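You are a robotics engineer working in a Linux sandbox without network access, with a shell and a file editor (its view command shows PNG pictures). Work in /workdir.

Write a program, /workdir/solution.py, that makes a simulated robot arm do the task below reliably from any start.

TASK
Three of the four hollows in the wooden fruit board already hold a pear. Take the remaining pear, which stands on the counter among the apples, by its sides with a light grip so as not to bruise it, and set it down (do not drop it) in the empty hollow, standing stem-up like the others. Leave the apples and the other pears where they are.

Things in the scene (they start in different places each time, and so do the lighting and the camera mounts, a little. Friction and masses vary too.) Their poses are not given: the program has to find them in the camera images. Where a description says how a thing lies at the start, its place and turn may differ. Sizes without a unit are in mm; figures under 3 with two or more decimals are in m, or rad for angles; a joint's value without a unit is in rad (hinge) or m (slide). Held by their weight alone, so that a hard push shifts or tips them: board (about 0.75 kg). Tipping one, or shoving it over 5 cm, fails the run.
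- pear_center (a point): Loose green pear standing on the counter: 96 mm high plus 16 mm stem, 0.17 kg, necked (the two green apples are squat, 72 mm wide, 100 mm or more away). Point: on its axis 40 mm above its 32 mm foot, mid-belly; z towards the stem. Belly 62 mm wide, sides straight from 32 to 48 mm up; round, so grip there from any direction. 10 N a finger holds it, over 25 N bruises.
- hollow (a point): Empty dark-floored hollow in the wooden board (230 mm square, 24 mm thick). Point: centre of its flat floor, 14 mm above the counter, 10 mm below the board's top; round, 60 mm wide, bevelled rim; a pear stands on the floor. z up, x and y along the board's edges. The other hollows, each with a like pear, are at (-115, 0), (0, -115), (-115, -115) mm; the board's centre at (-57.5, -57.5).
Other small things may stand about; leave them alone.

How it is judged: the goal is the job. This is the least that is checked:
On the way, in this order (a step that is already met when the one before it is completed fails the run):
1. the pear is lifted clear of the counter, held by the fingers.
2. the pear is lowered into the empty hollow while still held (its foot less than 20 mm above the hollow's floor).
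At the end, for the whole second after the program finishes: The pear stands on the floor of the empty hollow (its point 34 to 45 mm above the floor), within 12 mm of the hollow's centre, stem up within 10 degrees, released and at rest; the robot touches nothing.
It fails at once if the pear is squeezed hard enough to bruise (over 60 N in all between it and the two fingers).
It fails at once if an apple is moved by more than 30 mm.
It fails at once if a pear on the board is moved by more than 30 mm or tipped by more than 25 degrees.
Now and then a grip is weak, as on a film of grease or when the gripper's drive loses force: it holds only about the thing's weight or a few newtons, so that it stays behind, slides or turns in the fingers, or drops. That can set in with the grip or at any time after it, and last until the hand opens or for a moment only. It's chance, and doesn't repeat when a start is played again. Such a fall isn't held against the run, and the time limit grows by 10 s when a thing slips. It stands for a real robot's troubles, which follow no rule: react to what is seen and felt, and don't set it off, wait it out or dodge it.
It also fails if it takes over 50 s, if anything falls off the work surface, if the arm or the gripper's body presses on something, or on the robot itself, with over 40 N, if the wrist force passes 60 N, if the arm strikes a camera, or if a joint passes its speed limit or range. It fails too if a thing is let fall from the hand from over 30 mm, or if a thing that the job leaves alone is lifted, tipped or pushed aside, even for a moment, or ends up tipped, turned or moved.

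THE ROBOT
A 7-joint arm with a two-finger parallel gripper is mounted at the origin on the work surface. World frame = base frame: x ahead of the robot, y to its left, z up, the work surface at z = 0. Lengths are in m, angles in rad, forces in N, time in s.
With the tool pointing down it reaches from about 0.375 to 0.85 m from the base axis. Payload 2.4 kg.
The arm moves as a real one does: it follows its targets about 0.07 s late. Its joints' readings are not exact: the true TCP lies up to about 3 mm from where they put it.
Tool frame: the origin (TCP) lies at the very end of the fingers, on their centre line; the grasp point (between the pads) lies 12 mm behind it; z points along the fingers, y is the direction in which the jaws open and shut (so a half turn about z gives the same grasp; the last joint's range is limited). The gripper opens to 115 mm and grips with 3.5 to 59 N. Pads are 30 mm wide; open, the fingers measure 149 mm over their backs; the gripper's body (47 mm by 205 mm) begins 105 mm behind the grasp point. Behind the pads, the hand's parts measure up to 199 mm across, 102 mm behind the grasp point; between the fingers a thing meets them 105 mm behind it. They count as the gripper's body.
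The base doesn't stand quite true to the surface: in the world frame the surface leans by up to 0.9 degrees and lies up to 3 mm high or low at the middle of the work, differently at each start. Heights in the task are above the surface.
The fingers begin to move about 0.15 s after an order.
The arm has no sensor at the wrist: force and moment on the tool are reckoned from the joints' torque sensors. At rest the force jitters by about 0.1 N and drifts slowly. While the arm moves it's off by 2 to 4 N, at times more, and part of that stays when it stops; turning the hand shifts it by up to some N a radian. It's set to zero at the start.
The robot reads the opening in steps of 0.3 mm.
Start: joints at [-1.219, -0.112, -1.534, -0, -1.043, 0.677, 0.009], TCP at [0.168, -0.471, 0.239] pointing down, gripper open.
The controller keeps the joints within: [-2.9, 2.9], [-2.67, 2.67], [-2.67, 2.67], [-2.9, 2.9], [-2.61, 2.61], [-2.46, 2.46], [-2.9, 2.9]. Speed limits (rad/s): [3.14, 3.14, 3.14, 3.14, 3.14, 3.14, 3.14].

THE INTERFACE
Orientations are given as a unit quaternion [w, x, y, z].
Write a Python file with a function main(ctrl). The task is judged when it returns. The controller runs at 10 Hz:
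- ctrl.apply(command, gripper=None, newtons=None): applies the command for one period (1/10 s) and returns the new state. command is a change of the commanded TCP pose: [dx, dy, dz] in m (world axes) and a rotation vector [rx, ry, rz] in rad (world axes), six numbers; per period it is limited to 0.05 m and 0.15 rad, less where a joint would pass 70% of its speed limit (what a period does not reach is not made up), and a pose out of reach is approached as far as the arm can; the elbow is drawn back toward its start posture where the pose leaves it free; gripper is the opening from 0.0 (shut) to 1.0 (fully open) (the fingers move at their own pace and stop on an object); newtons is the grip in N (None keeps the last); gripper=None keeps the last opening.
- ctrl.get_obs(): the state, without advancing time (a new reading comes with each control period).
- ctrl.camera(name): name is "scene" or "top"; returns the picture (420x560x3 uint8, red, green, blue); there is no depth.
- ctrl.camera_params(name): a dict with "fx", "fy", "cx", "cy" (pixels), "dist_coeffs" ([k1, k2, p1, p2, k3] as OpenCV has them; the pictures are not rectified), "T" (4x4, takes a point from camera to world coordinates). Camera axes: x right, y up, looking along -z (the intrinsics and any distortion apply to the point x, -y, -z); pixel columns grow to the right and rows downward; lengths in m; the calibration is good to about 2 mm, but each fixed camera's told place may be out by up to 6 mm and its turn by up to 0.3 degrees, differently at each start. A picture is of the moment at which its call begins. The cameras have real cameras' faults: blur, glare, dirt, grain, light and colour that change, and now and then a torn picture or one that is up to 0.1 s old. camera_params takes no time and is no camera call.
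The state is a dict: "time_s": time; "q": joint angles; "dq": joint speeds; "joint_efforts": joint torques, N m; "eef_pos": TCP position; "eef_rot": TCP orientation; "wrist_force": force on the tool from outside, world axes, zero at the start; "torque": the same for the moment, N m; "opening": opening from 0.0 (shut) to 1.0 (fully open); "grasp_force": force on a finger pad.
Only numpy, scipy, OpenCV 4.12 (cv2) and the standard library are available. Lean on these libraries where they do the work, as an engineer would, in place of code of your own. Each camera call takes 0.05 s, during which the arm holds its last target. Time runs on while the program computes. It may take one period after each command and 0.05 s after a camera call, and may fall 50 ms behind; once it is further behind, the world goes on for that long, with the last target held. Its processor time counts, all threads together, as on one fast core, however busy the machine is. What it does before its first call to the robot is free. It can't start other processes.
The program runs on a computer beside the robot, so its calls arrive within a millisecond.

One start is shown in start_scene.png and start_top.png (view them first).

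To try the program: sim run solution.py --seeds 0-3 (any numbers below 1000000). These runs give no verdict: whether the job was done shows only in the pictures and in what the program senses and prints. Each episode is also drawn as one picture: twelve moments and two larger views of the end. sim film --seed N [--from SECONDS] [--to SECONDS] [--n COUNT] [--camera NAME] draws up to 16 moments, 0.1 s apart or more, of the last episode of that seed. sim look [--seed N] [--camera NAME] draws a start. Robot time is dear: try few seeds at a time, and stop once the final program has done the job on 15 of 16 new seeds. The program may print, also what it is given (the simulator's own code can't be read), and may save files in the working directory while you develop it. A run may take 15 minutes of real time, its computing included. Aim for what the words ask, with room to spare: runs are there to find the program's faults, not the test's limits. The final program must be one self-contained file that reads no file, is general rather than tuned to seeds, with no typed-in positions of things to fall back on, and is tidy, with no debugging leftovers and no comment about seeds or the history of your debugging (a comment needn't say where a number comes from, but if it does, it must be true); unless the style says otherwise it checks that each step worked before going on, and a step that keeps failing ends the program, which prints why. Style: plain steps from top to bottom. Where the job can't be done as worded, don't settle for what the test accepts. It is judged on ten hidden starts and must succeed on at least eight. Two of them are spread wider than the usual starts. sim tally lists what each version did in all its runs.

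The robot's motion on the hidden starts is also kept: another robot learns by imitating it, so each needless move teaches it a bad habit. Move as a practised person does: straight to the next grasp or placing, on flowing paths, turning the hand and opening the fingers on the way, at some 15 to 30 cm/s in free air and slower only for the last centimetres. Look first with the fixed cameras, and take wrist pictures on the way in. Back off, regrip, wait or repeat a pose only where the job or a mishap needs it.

View /workdir/start_scene.png

View /workdir/start_top.png

```bash
cd /workdir; ls -la; sim --help; sim run --help; sim look --help; nproc
```

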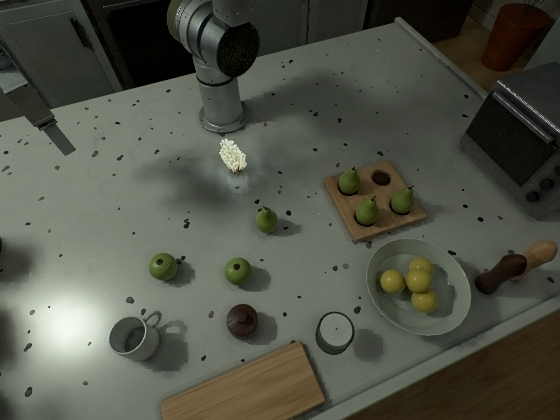

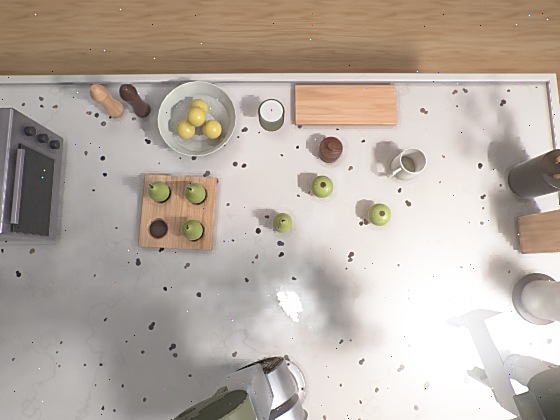

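```text
total 600
drwxr-xr-x  3 agent agent   4096 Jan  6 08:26 .
drwxr-xr-x 23 root  root    4096 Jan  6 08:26 ..
drwxr-xr-x  2 agent agent   4096 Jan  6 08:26 pics
-rw-r--r--  1 agent agent 316635 Jan  1  1970 start_scene.png
-rw-r--r--  1 agent agent 278999 Jan  1  1970 start_top.png
usage: sim [-h] {run,look,film,tally} ...

positional arguments:
  {run,look,film,tally}

options:
  -h, --help            show this help message and exit
usage: sim run [-h] [--seeds SEEDS] [--film] program

positional arguments:
  program

options:
  -h, --help     show this help message and exit
  --seeds SEEDS
  --film
usage: sim look [-h] [--seed SEED] [--camera CAMERA]

options:
  -h, --help       show this help message and exit
  --seed SEED
  --camera CAMERA
4
```

```bash
cd /workdir; mkdir -p data; cat > cap.py <<'E'
import numpy as np, pickle, time, os
def main(ctrl):
    d={'obs':ctrl.get_obs()}
    for n in ('scene','top'):
        d[n]=[ctrl.camera(n) for _ in range(3)]
        d[n+'_p']=ctrl.camera_params(n)
    k=len(os.listdir('data'))
    pickle.dump(d,open('data/%03d.pkl'%k,'wb'))
    print(k,d['obs'],d['scene_p'],d['top_p'])
E
time sim run cap.py --seeds 0-1; ls data pics; sim look --seed 2; sim film --help
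```

```text
seed 0: ran (1.6 s)
  peaks (forces smoothed over 0.04 s; joint_speed as a share of its limit): {'wrist_N': 1.19, 'joint_speed': 0.01}
  printed:
    0 {'time_s': 0.0, 'q': array([-1.21917812e+00, -1.06762880e-01, -1.54426160e+00,  1.37182689e-03,
           -1.04549093e+00,  6.76832991e-01,  8.80406297e-03]), 'dq': array([-0.00383122,  0.0194005 , -0.02649344,  0.00318478, -0.01080796,
            0.00560301,  0.00028988]), 'joint_efforts': array([-1.71558979e-01, -3.33062083e+01,  3.90814868e+01, -1.73050862e+00,
            2.78967217e+00,  5.37458597e-02,  7.60279301e-03]), 'eef_pos': array([ 0.16662216, -0.46504014,  0.23005678]), 'eef_rot': array([-0.00710975,  0.57603054,  0.81737707,  0.00574397]), 'wrist_force': array([0., 0., 0.]), 'torque': array([-0.00185138, -0.00119754, -0.00278477]), 'grasp_force': 0.0, 'opening': 0.9996184530003468} {'fx': 338.4675, 'fy': 337.91625, 'cx': 280.66375, 'cy': 210.34, 'dist_coeffs': array([0., 0., 0., 0., 0.]), 'T': array([[ 0.35536523, -0.81082223,  0.46506222,  0.9632119 ],
           [ 0.93466037,  0.30227271, -0.18719294, -0.18436718],
           [ 0.01120458,  0.50119709,  0.86526062,  0.90530549],
           [ 0.        ,  0.        ,  0.        ,  1.        ]])} {'fx': 379.84625, 'fy': 379.37375, 'cx': 276.07, 'cy': 211.2325, 'dist_coeffs': array([-0.05518,  0.06231, -0.00017,  0.00153, -0.02112]), 'T': array([[-0.00733426,  0.99239609, -0.12286661,  0.38187822],
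           [-0.99995278, -0.00806196, -0.0054265 , -0.02258377],
           [-0.00637579,  0.122821  ,  0.99240836,  1.19971157],
           [ 0.        ,  0.        ,  0.        ,  1.        ]])}
seed 1: ran (1.6 s)
  peaks (forces smoothed over 0.04 s; joint_speed as a share of its limit): {'wrist_N': 1.2, 'joint_speed': 0.01}
  printed:
    1 {'time_s': 0.0, 'q': array([-1.21930902e+00, -1.06715921e-01, -1.54425987e+00,  1.29275026e-03,
           -1.04546588e+00,  6.76782024e-01,  8.79981416e-03]), 'dq': array([-0.00331095,  0.020049  , -0.02510947,  0.00439453, -0.00969144,
            0.00534255,  0.00055695]), 'joint_efforts': array([ 3.73286088e-01, -3.35434064e+01,  3.90701711e+01, -1.62132059e+00,
            2.76767752e+00,  8.71942188e-02,  7.80399151e-03]), 'eef_pos': array([ 0.16653486, -0.46510033,  0.23003731]), 'eef_rot': array([-0.00711897,  0.57608701,  0.81733747,  0.00570351]), 'wrist_force': array([0., 0., 0.]), 'torque': array([ 0.00274804, -0.0062874 ,  0.00186019]), 'grasp_force': 0.0, 'opening': 0.9996184530003468} {'fx': 338.4675, 'fy': 337.91625, 'cx': 280.66375, 'cy': 210.34, 'dist_coeffs': array([0., 0., 0., 0., 0.]), 'T': array([[ 4.04367652e-01, -7.74091654e-01,  4.87102569e-01,
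             9.76477424e-01],
           [ 9.14596325e-01,  3.41895292e-01, -2.15919364e-01,
            -1.97508112e-01],
           [ 6.03302108e-04,  5.32813026e-01,  8.46232779e-01,
             8.60199467e-01],
           [ 0.00000000e+00,  0.00000000e+00,  0.00000000e+00,
             1.00000000e+00]])} {'fx': 379.84625, 'fy': 379.37375, 'cx': 276.07, 'cy': 211.2325, 'dist_coeffs': array([-0.05518,  0.06231, -0.00017,  0.00153, -0.02112]), 'T': array([[-2.00594584e-02,  9.92584232e-01, -1.19892288e-01,
             3.79208365e-01],
           [-9.99796131e-01, -2.01911547e-02,  1.16330482e-04,
            -9.92053277e-04],
           [-2.30529594e-03,  1.19870179e-01,  9.92786898e-01,
             1.21981799e+00],
           [ 0.00000000e+00,  0.00000000e+00,  0.00000000e+00,
             1.00000000e+00]])}
2 run
data:
000.pkl
001.pkl

pics:
picture: /workdir/pics/look_1.png
usage: sim film [-h] [--seed SEED] [--from START] [--to STOP] [--n N]
                [--camera CAMERA]

options:
  -h, --help       show this help message and exit
  --seed SEED
  --from START
  --to STOP
  --n N
  --camera CAMERA

real	0m8.527s
user	0m0.035s
sys	0m0.000s
```

```bash
cd /workdir; sed -i 's/^    print.*/    print(k)/' cap.py; sim run cap.py --seeds 2-23 | grep -v peaks | tr '\n' ' '; cat > mont.py <<'E'
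import pickle,cv2,numpy as np,sys
for g in range(4):
    rows=[]
    for k in range(g*6,g*6+6):
        d=pickle.load(open('data/%03d.pkl'%k,'rb'))
        rows.append(np.hstack([d['scene'][0],d['top'][0]]))
    im=np.vstack([np.hstack(rows[i:i+2]) for i in (0,2,4)])
    cv2.imwrite('pics/m%d.png'%g,im[...,::-1])
E
python3 mont.py; ls pics
```

```text
seed 2: ran (1.6 s)   printed:     2 seed 3: ran (1.6 s)   printed:     3 seed 4: ran (1.6 s)   printed:     4 seed 5: ran (1.6 s)   printed:     5 seed 6: ran (1.6 s)   printed:     6 seed 7: ran (1.6 s)   printed:     7 seed 8: ran (1.6 s)   printed:     8 seed 9: ran (1.6 s)   printed:     9 seed 10: ran (1.6 s)   printed:     10 seed 11: ran (1.6 s)   printed:     11 seed 12: ran (1.6 s)   printed:     12 seed 13: ran (1.6 s)   printed:     13 seed 14: ran (1.6 s)   printed:     14 seed 15: ran (1.66 s, 0.06 s of it while the program computed)   printed:     15 seed 16: ran (1.6 s)   printed:     16 seed 17: ran (1.6 s)   printed:     17 seed 18: ran (1.6 s)   printed:     18 seed 19: ran (1.67 s, 0.07 s of it while the program computed)   printed:     19 seed 20: ran (1.6 s)   printed:     20 seed 21: ran (1.6 s)   printed:     21 seed 22: ran (1.6 s)   printed:     22 seed 23: ran (1.6 s)   printed:     23 22 run look_1.png
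m0.png
m1.png
m2.png
m3.png
```

View /workdir/pics/m0.png

View /workdir/pics/m1.png

View /workdir/pics/m2.png

View /workdir/pics/m3.png

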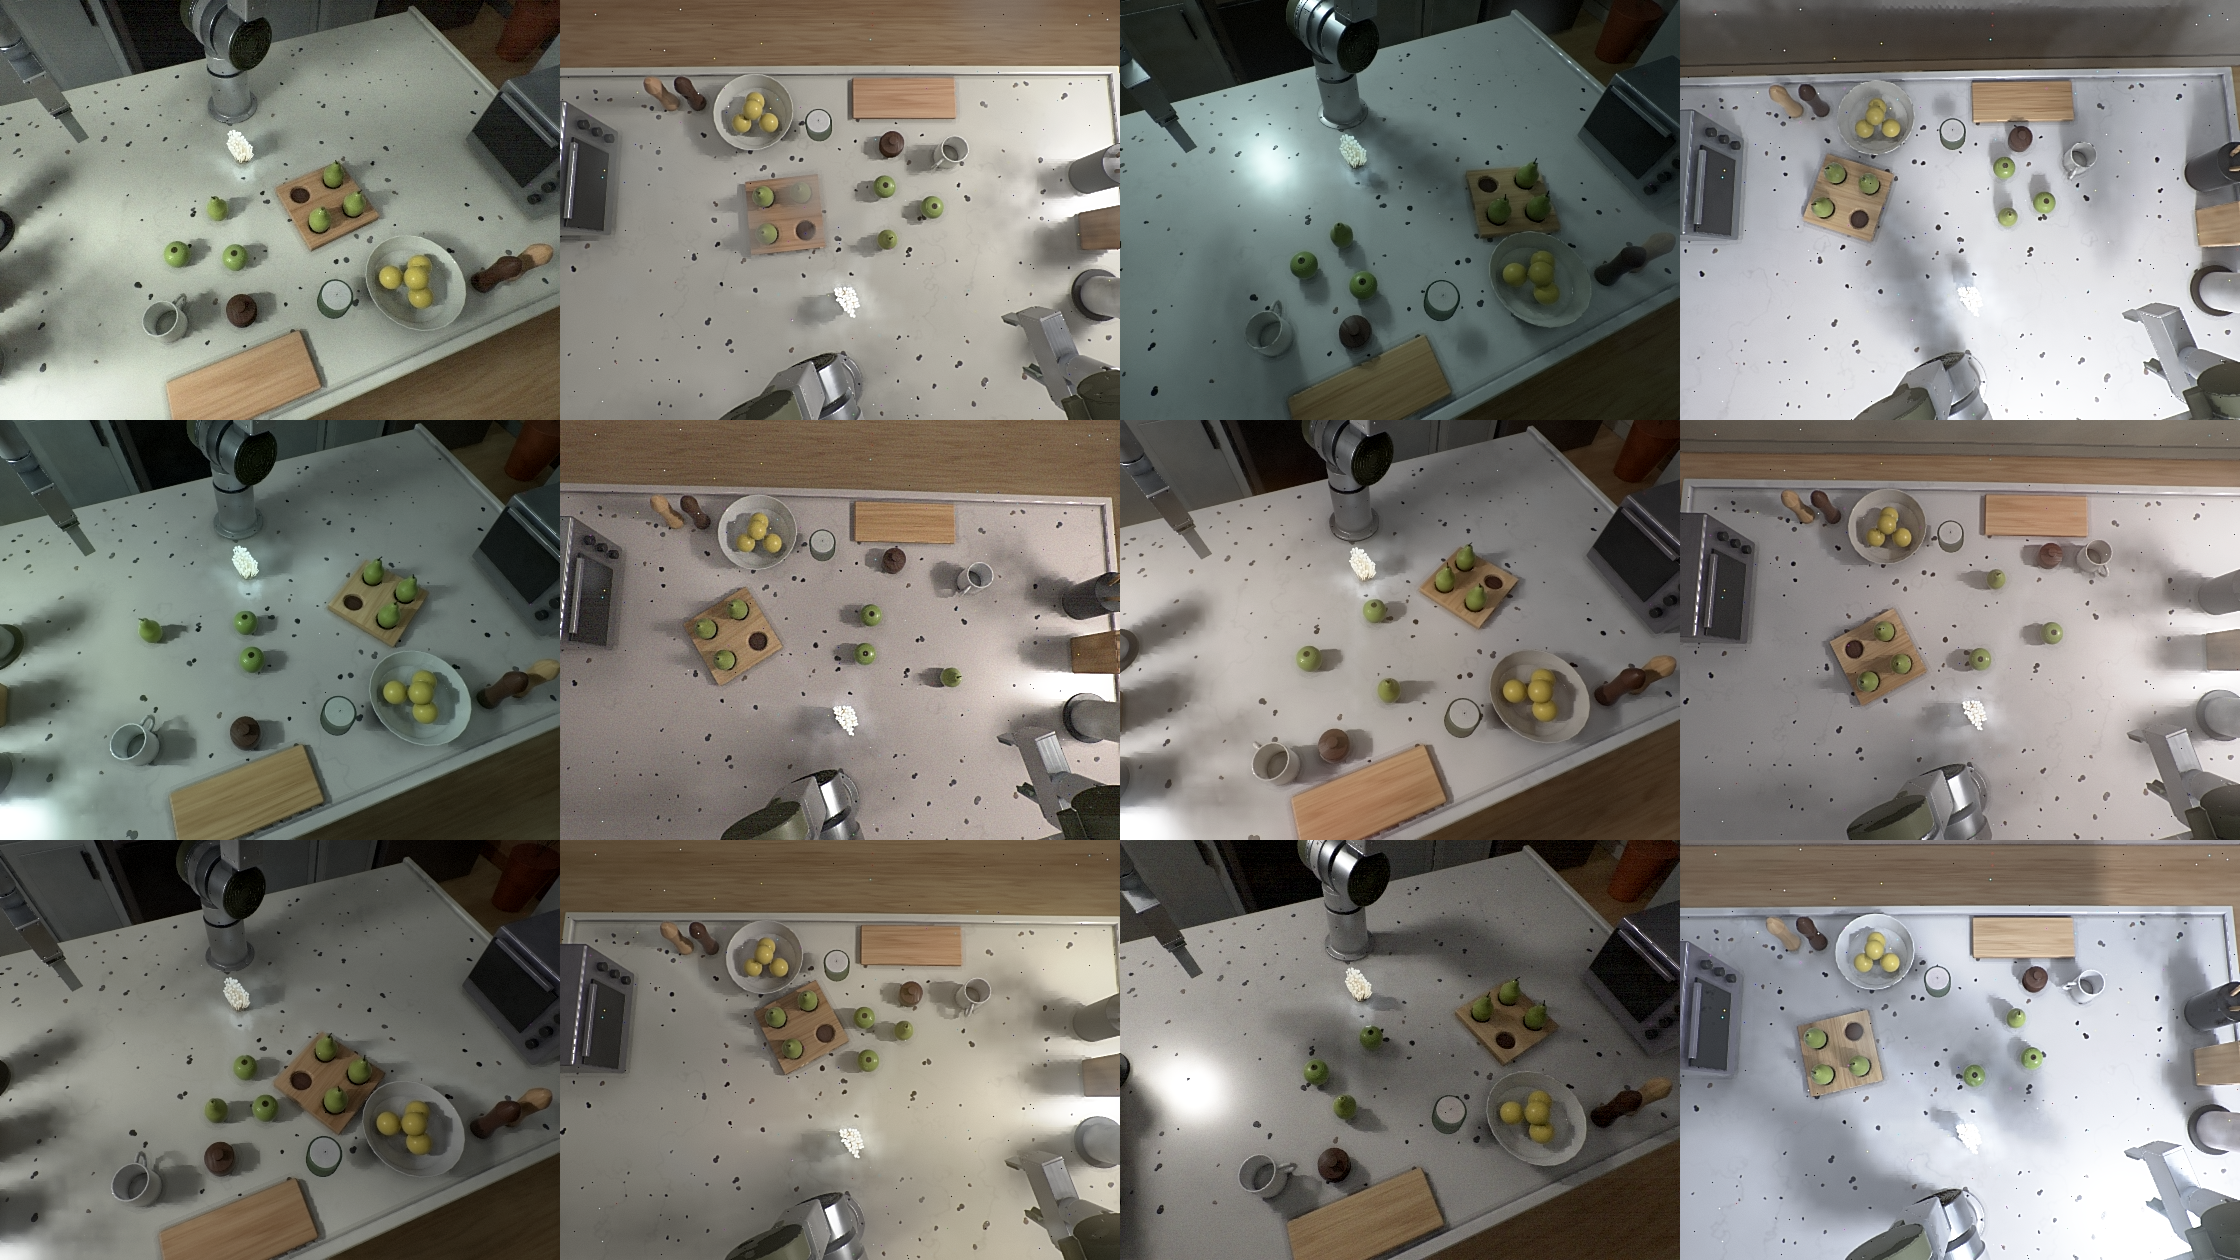

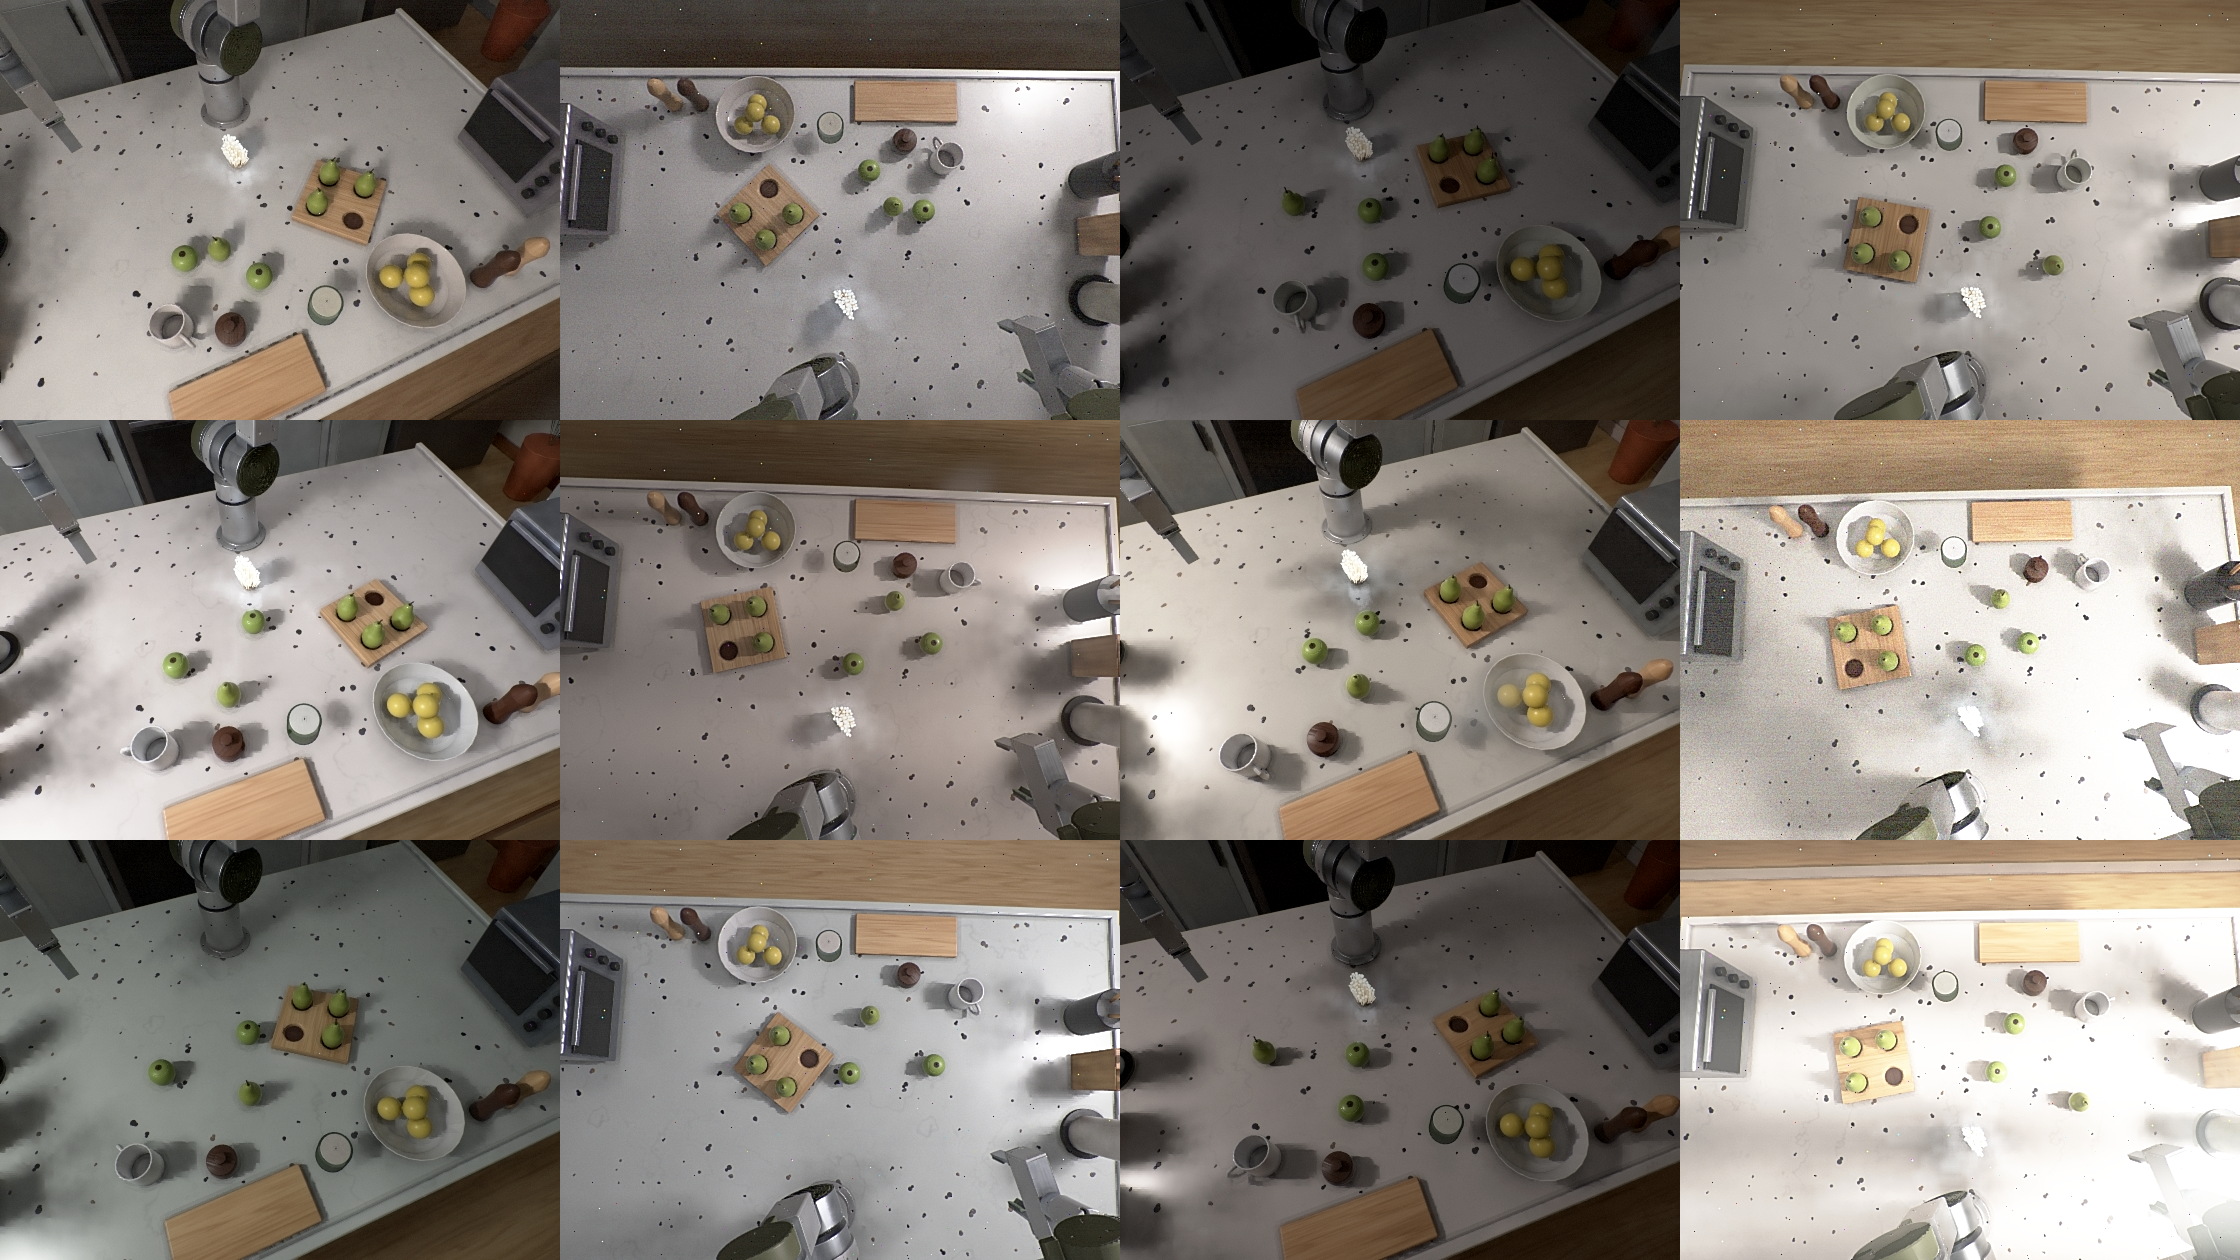

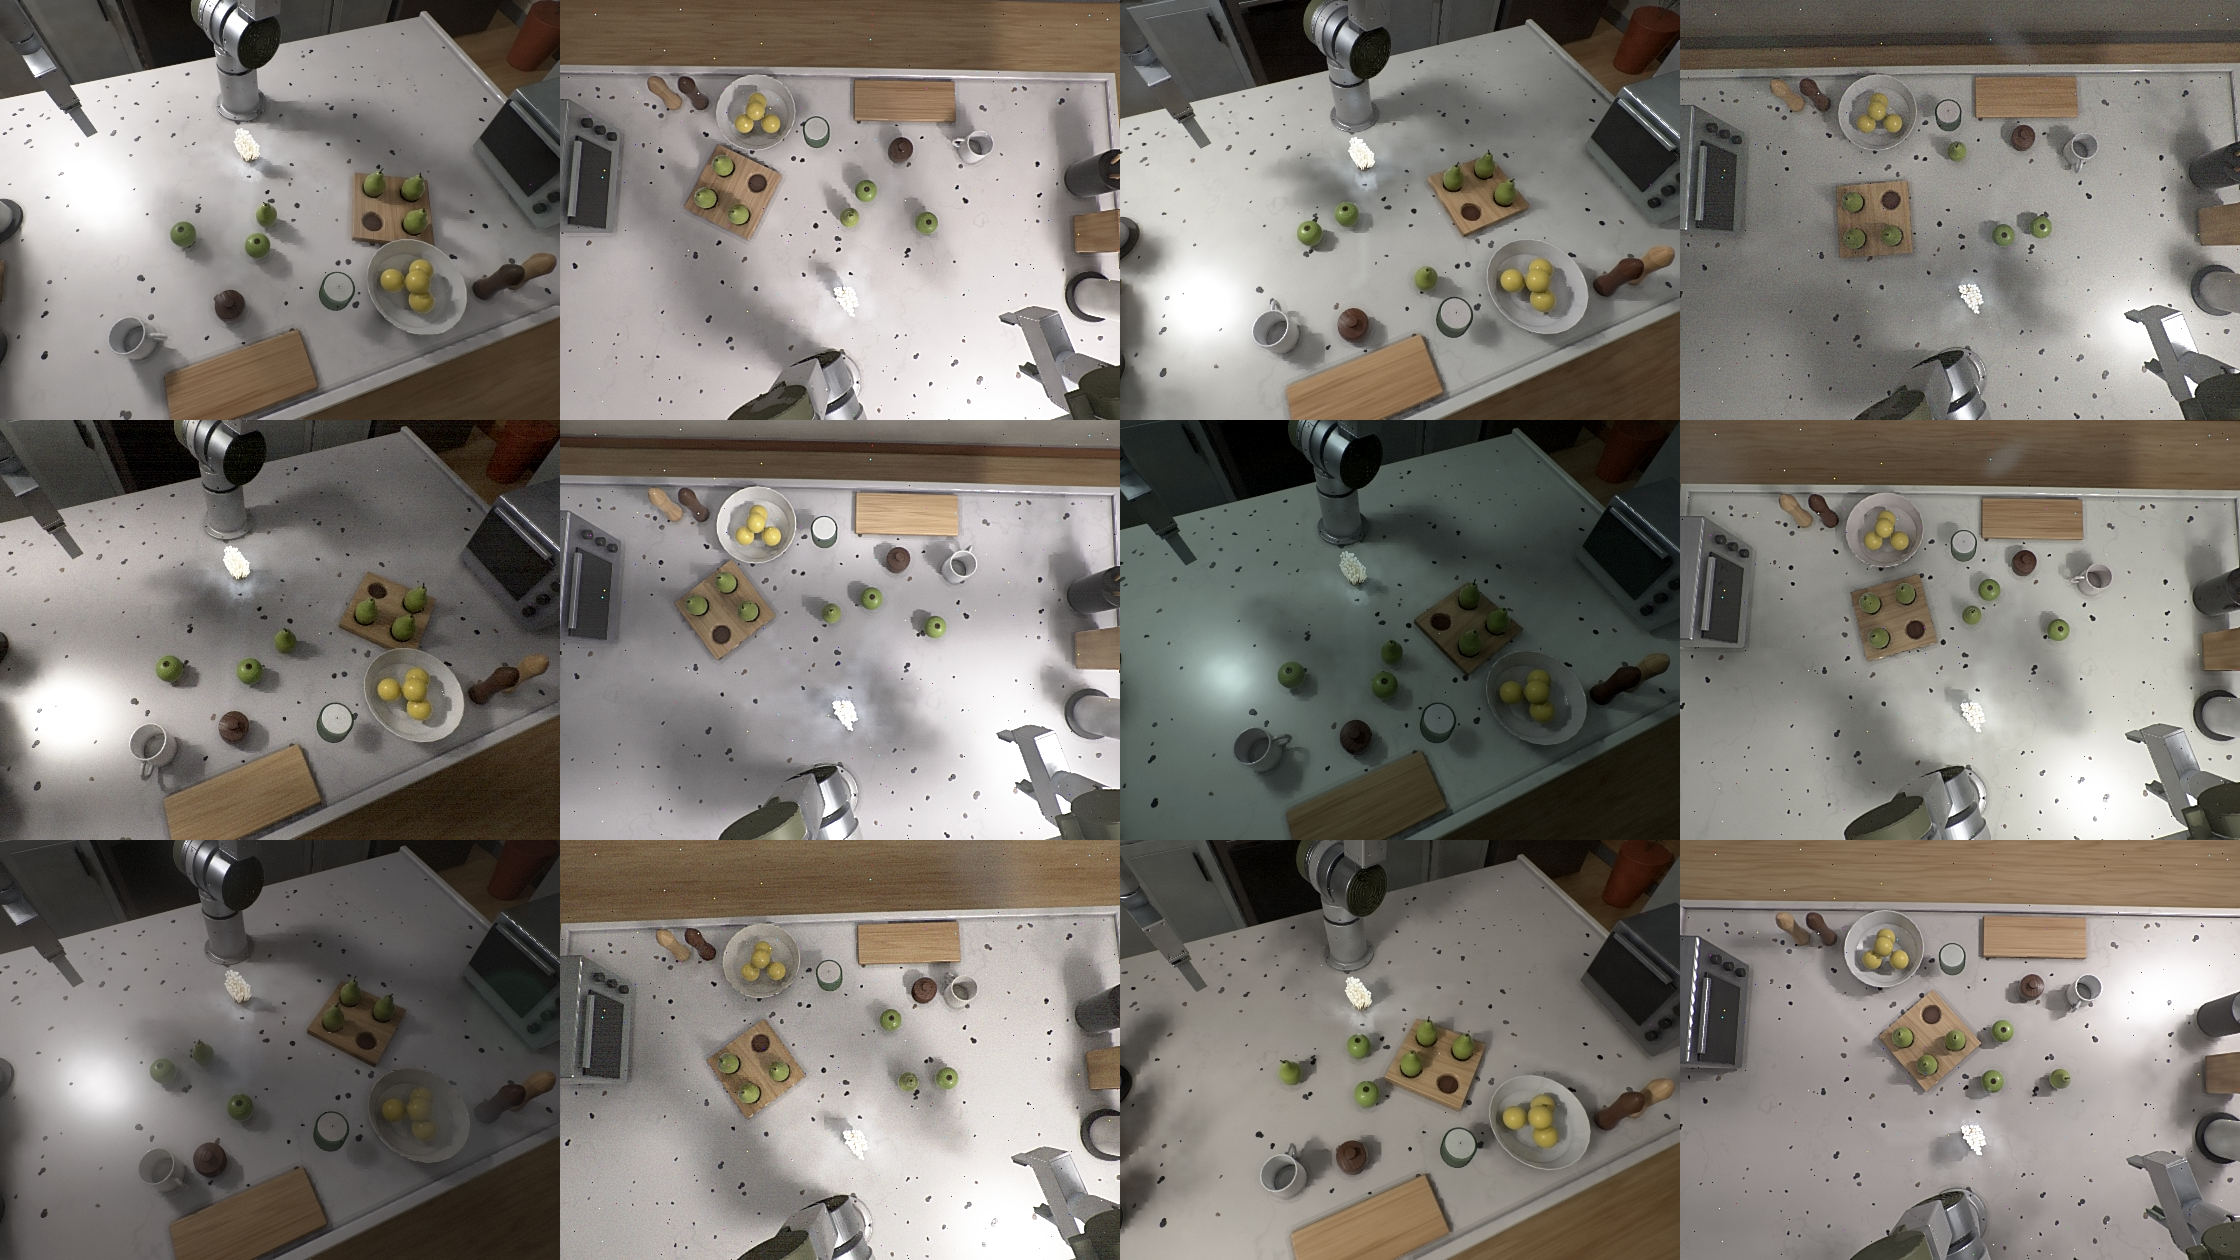

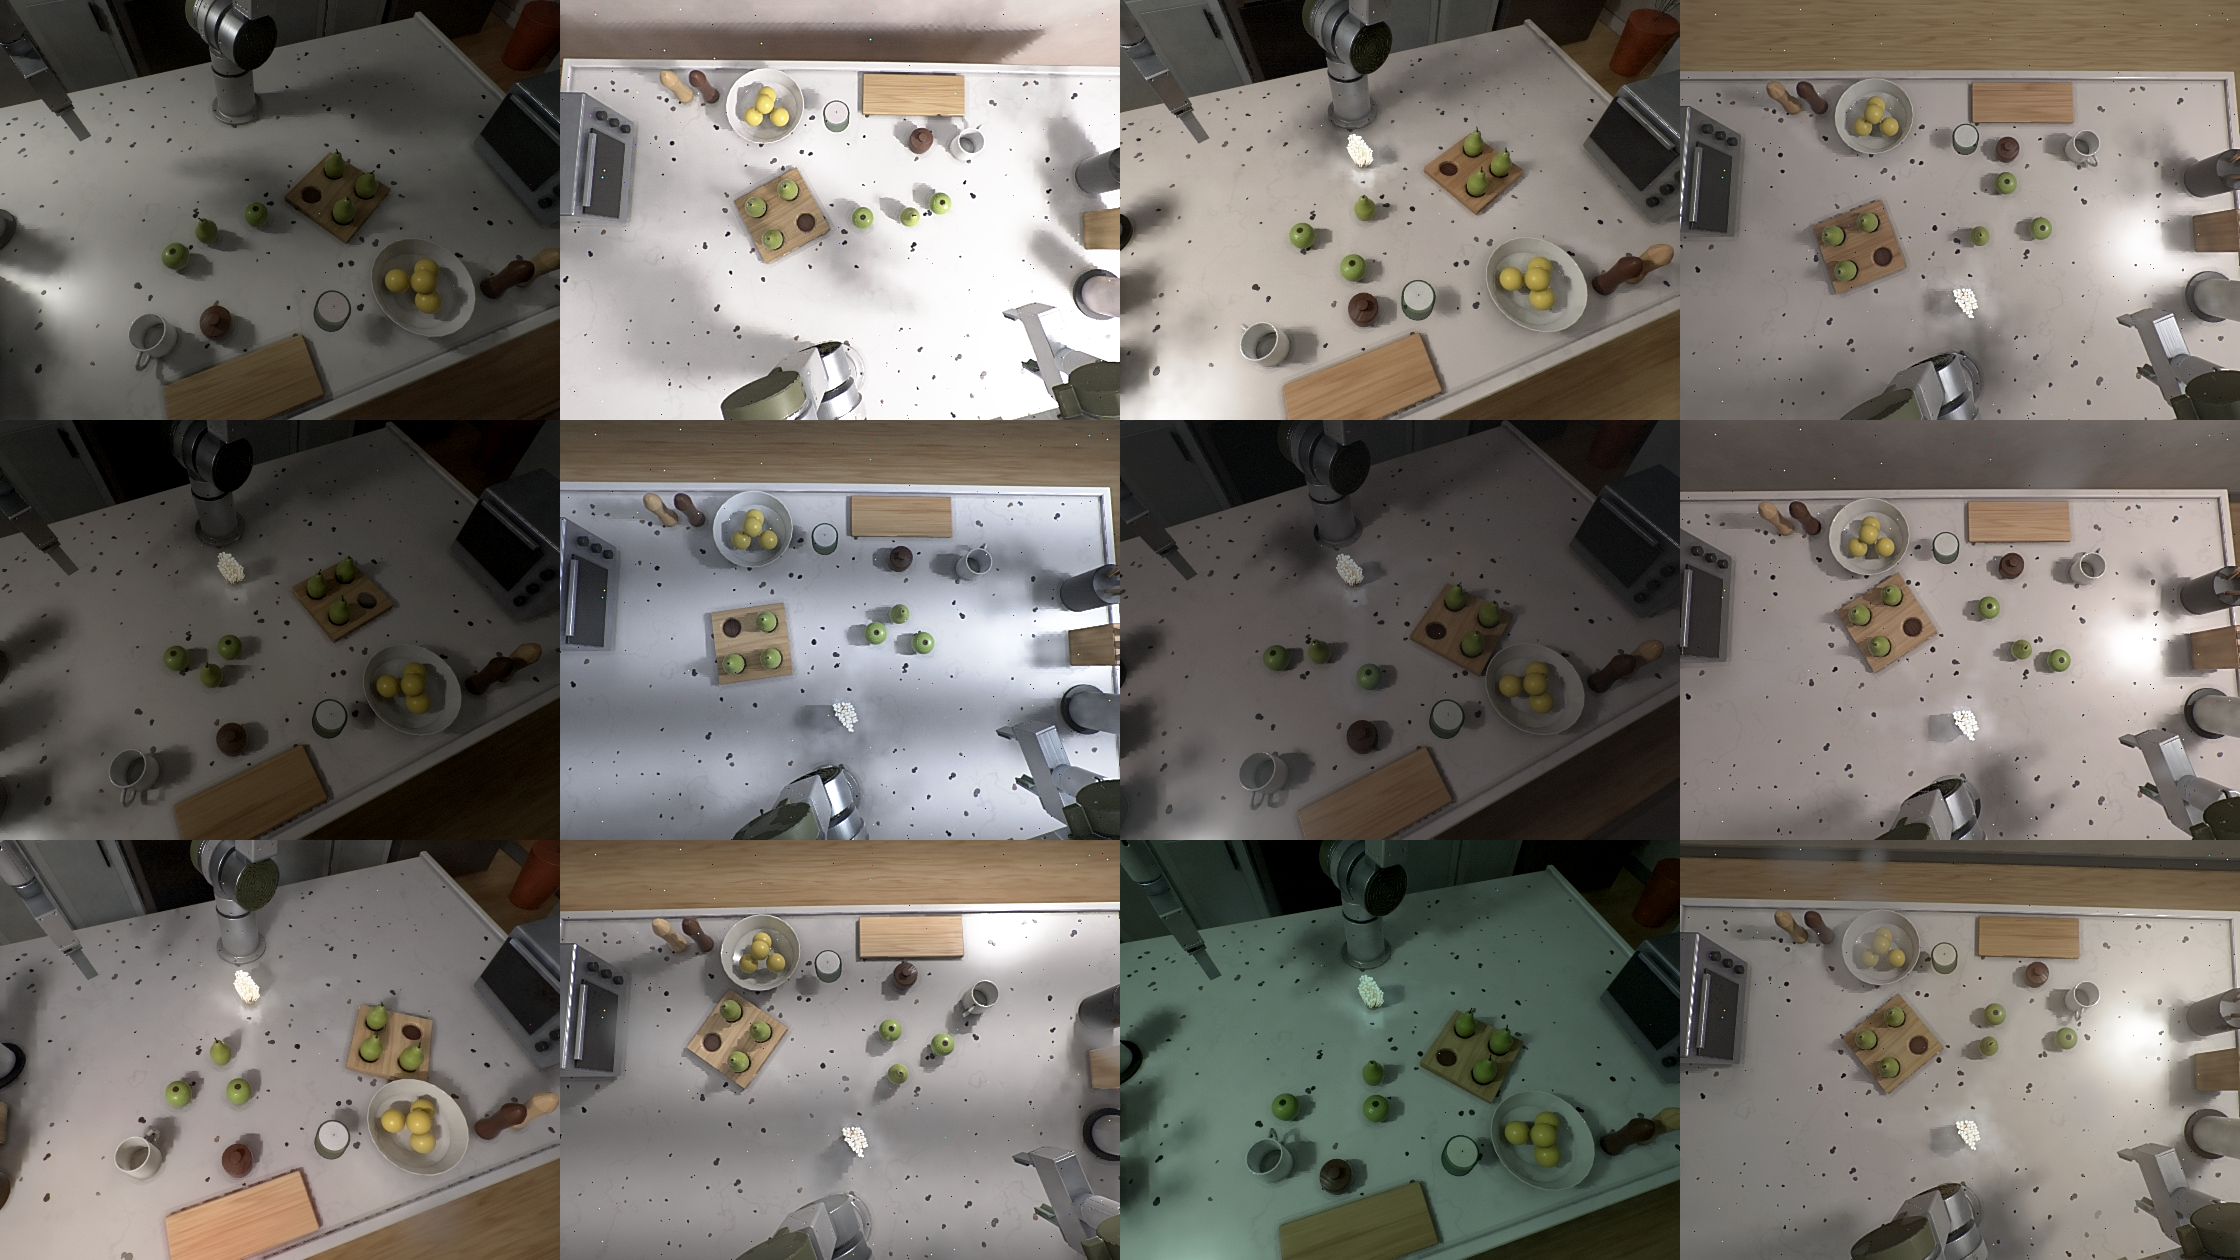

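```bash
cd /workdir; cat > z.py <<'E'
import pickle,cv2,numpy as np,sys
out=[]
for k in (8,0):
    d=pickle.load(open('data/%03d.pkl'%k,'rb'))
    a=np.median(d['scene'],0).astype(np.uint8)[130:350,130:440]; b=np.median(d['top'],0).astype(np.uint8)[110:330,120:430]
    out.append(cv2.resize(np.hstack([a,b]),None,fx=3.3,fy=3.3,interpolation=cv2.INTER_CUBIC))
cv2.imwrite('pics/z.png',np.vstack(out)[...,::-1])
E
python3 z.py
```

View /workdir/pics/z.png

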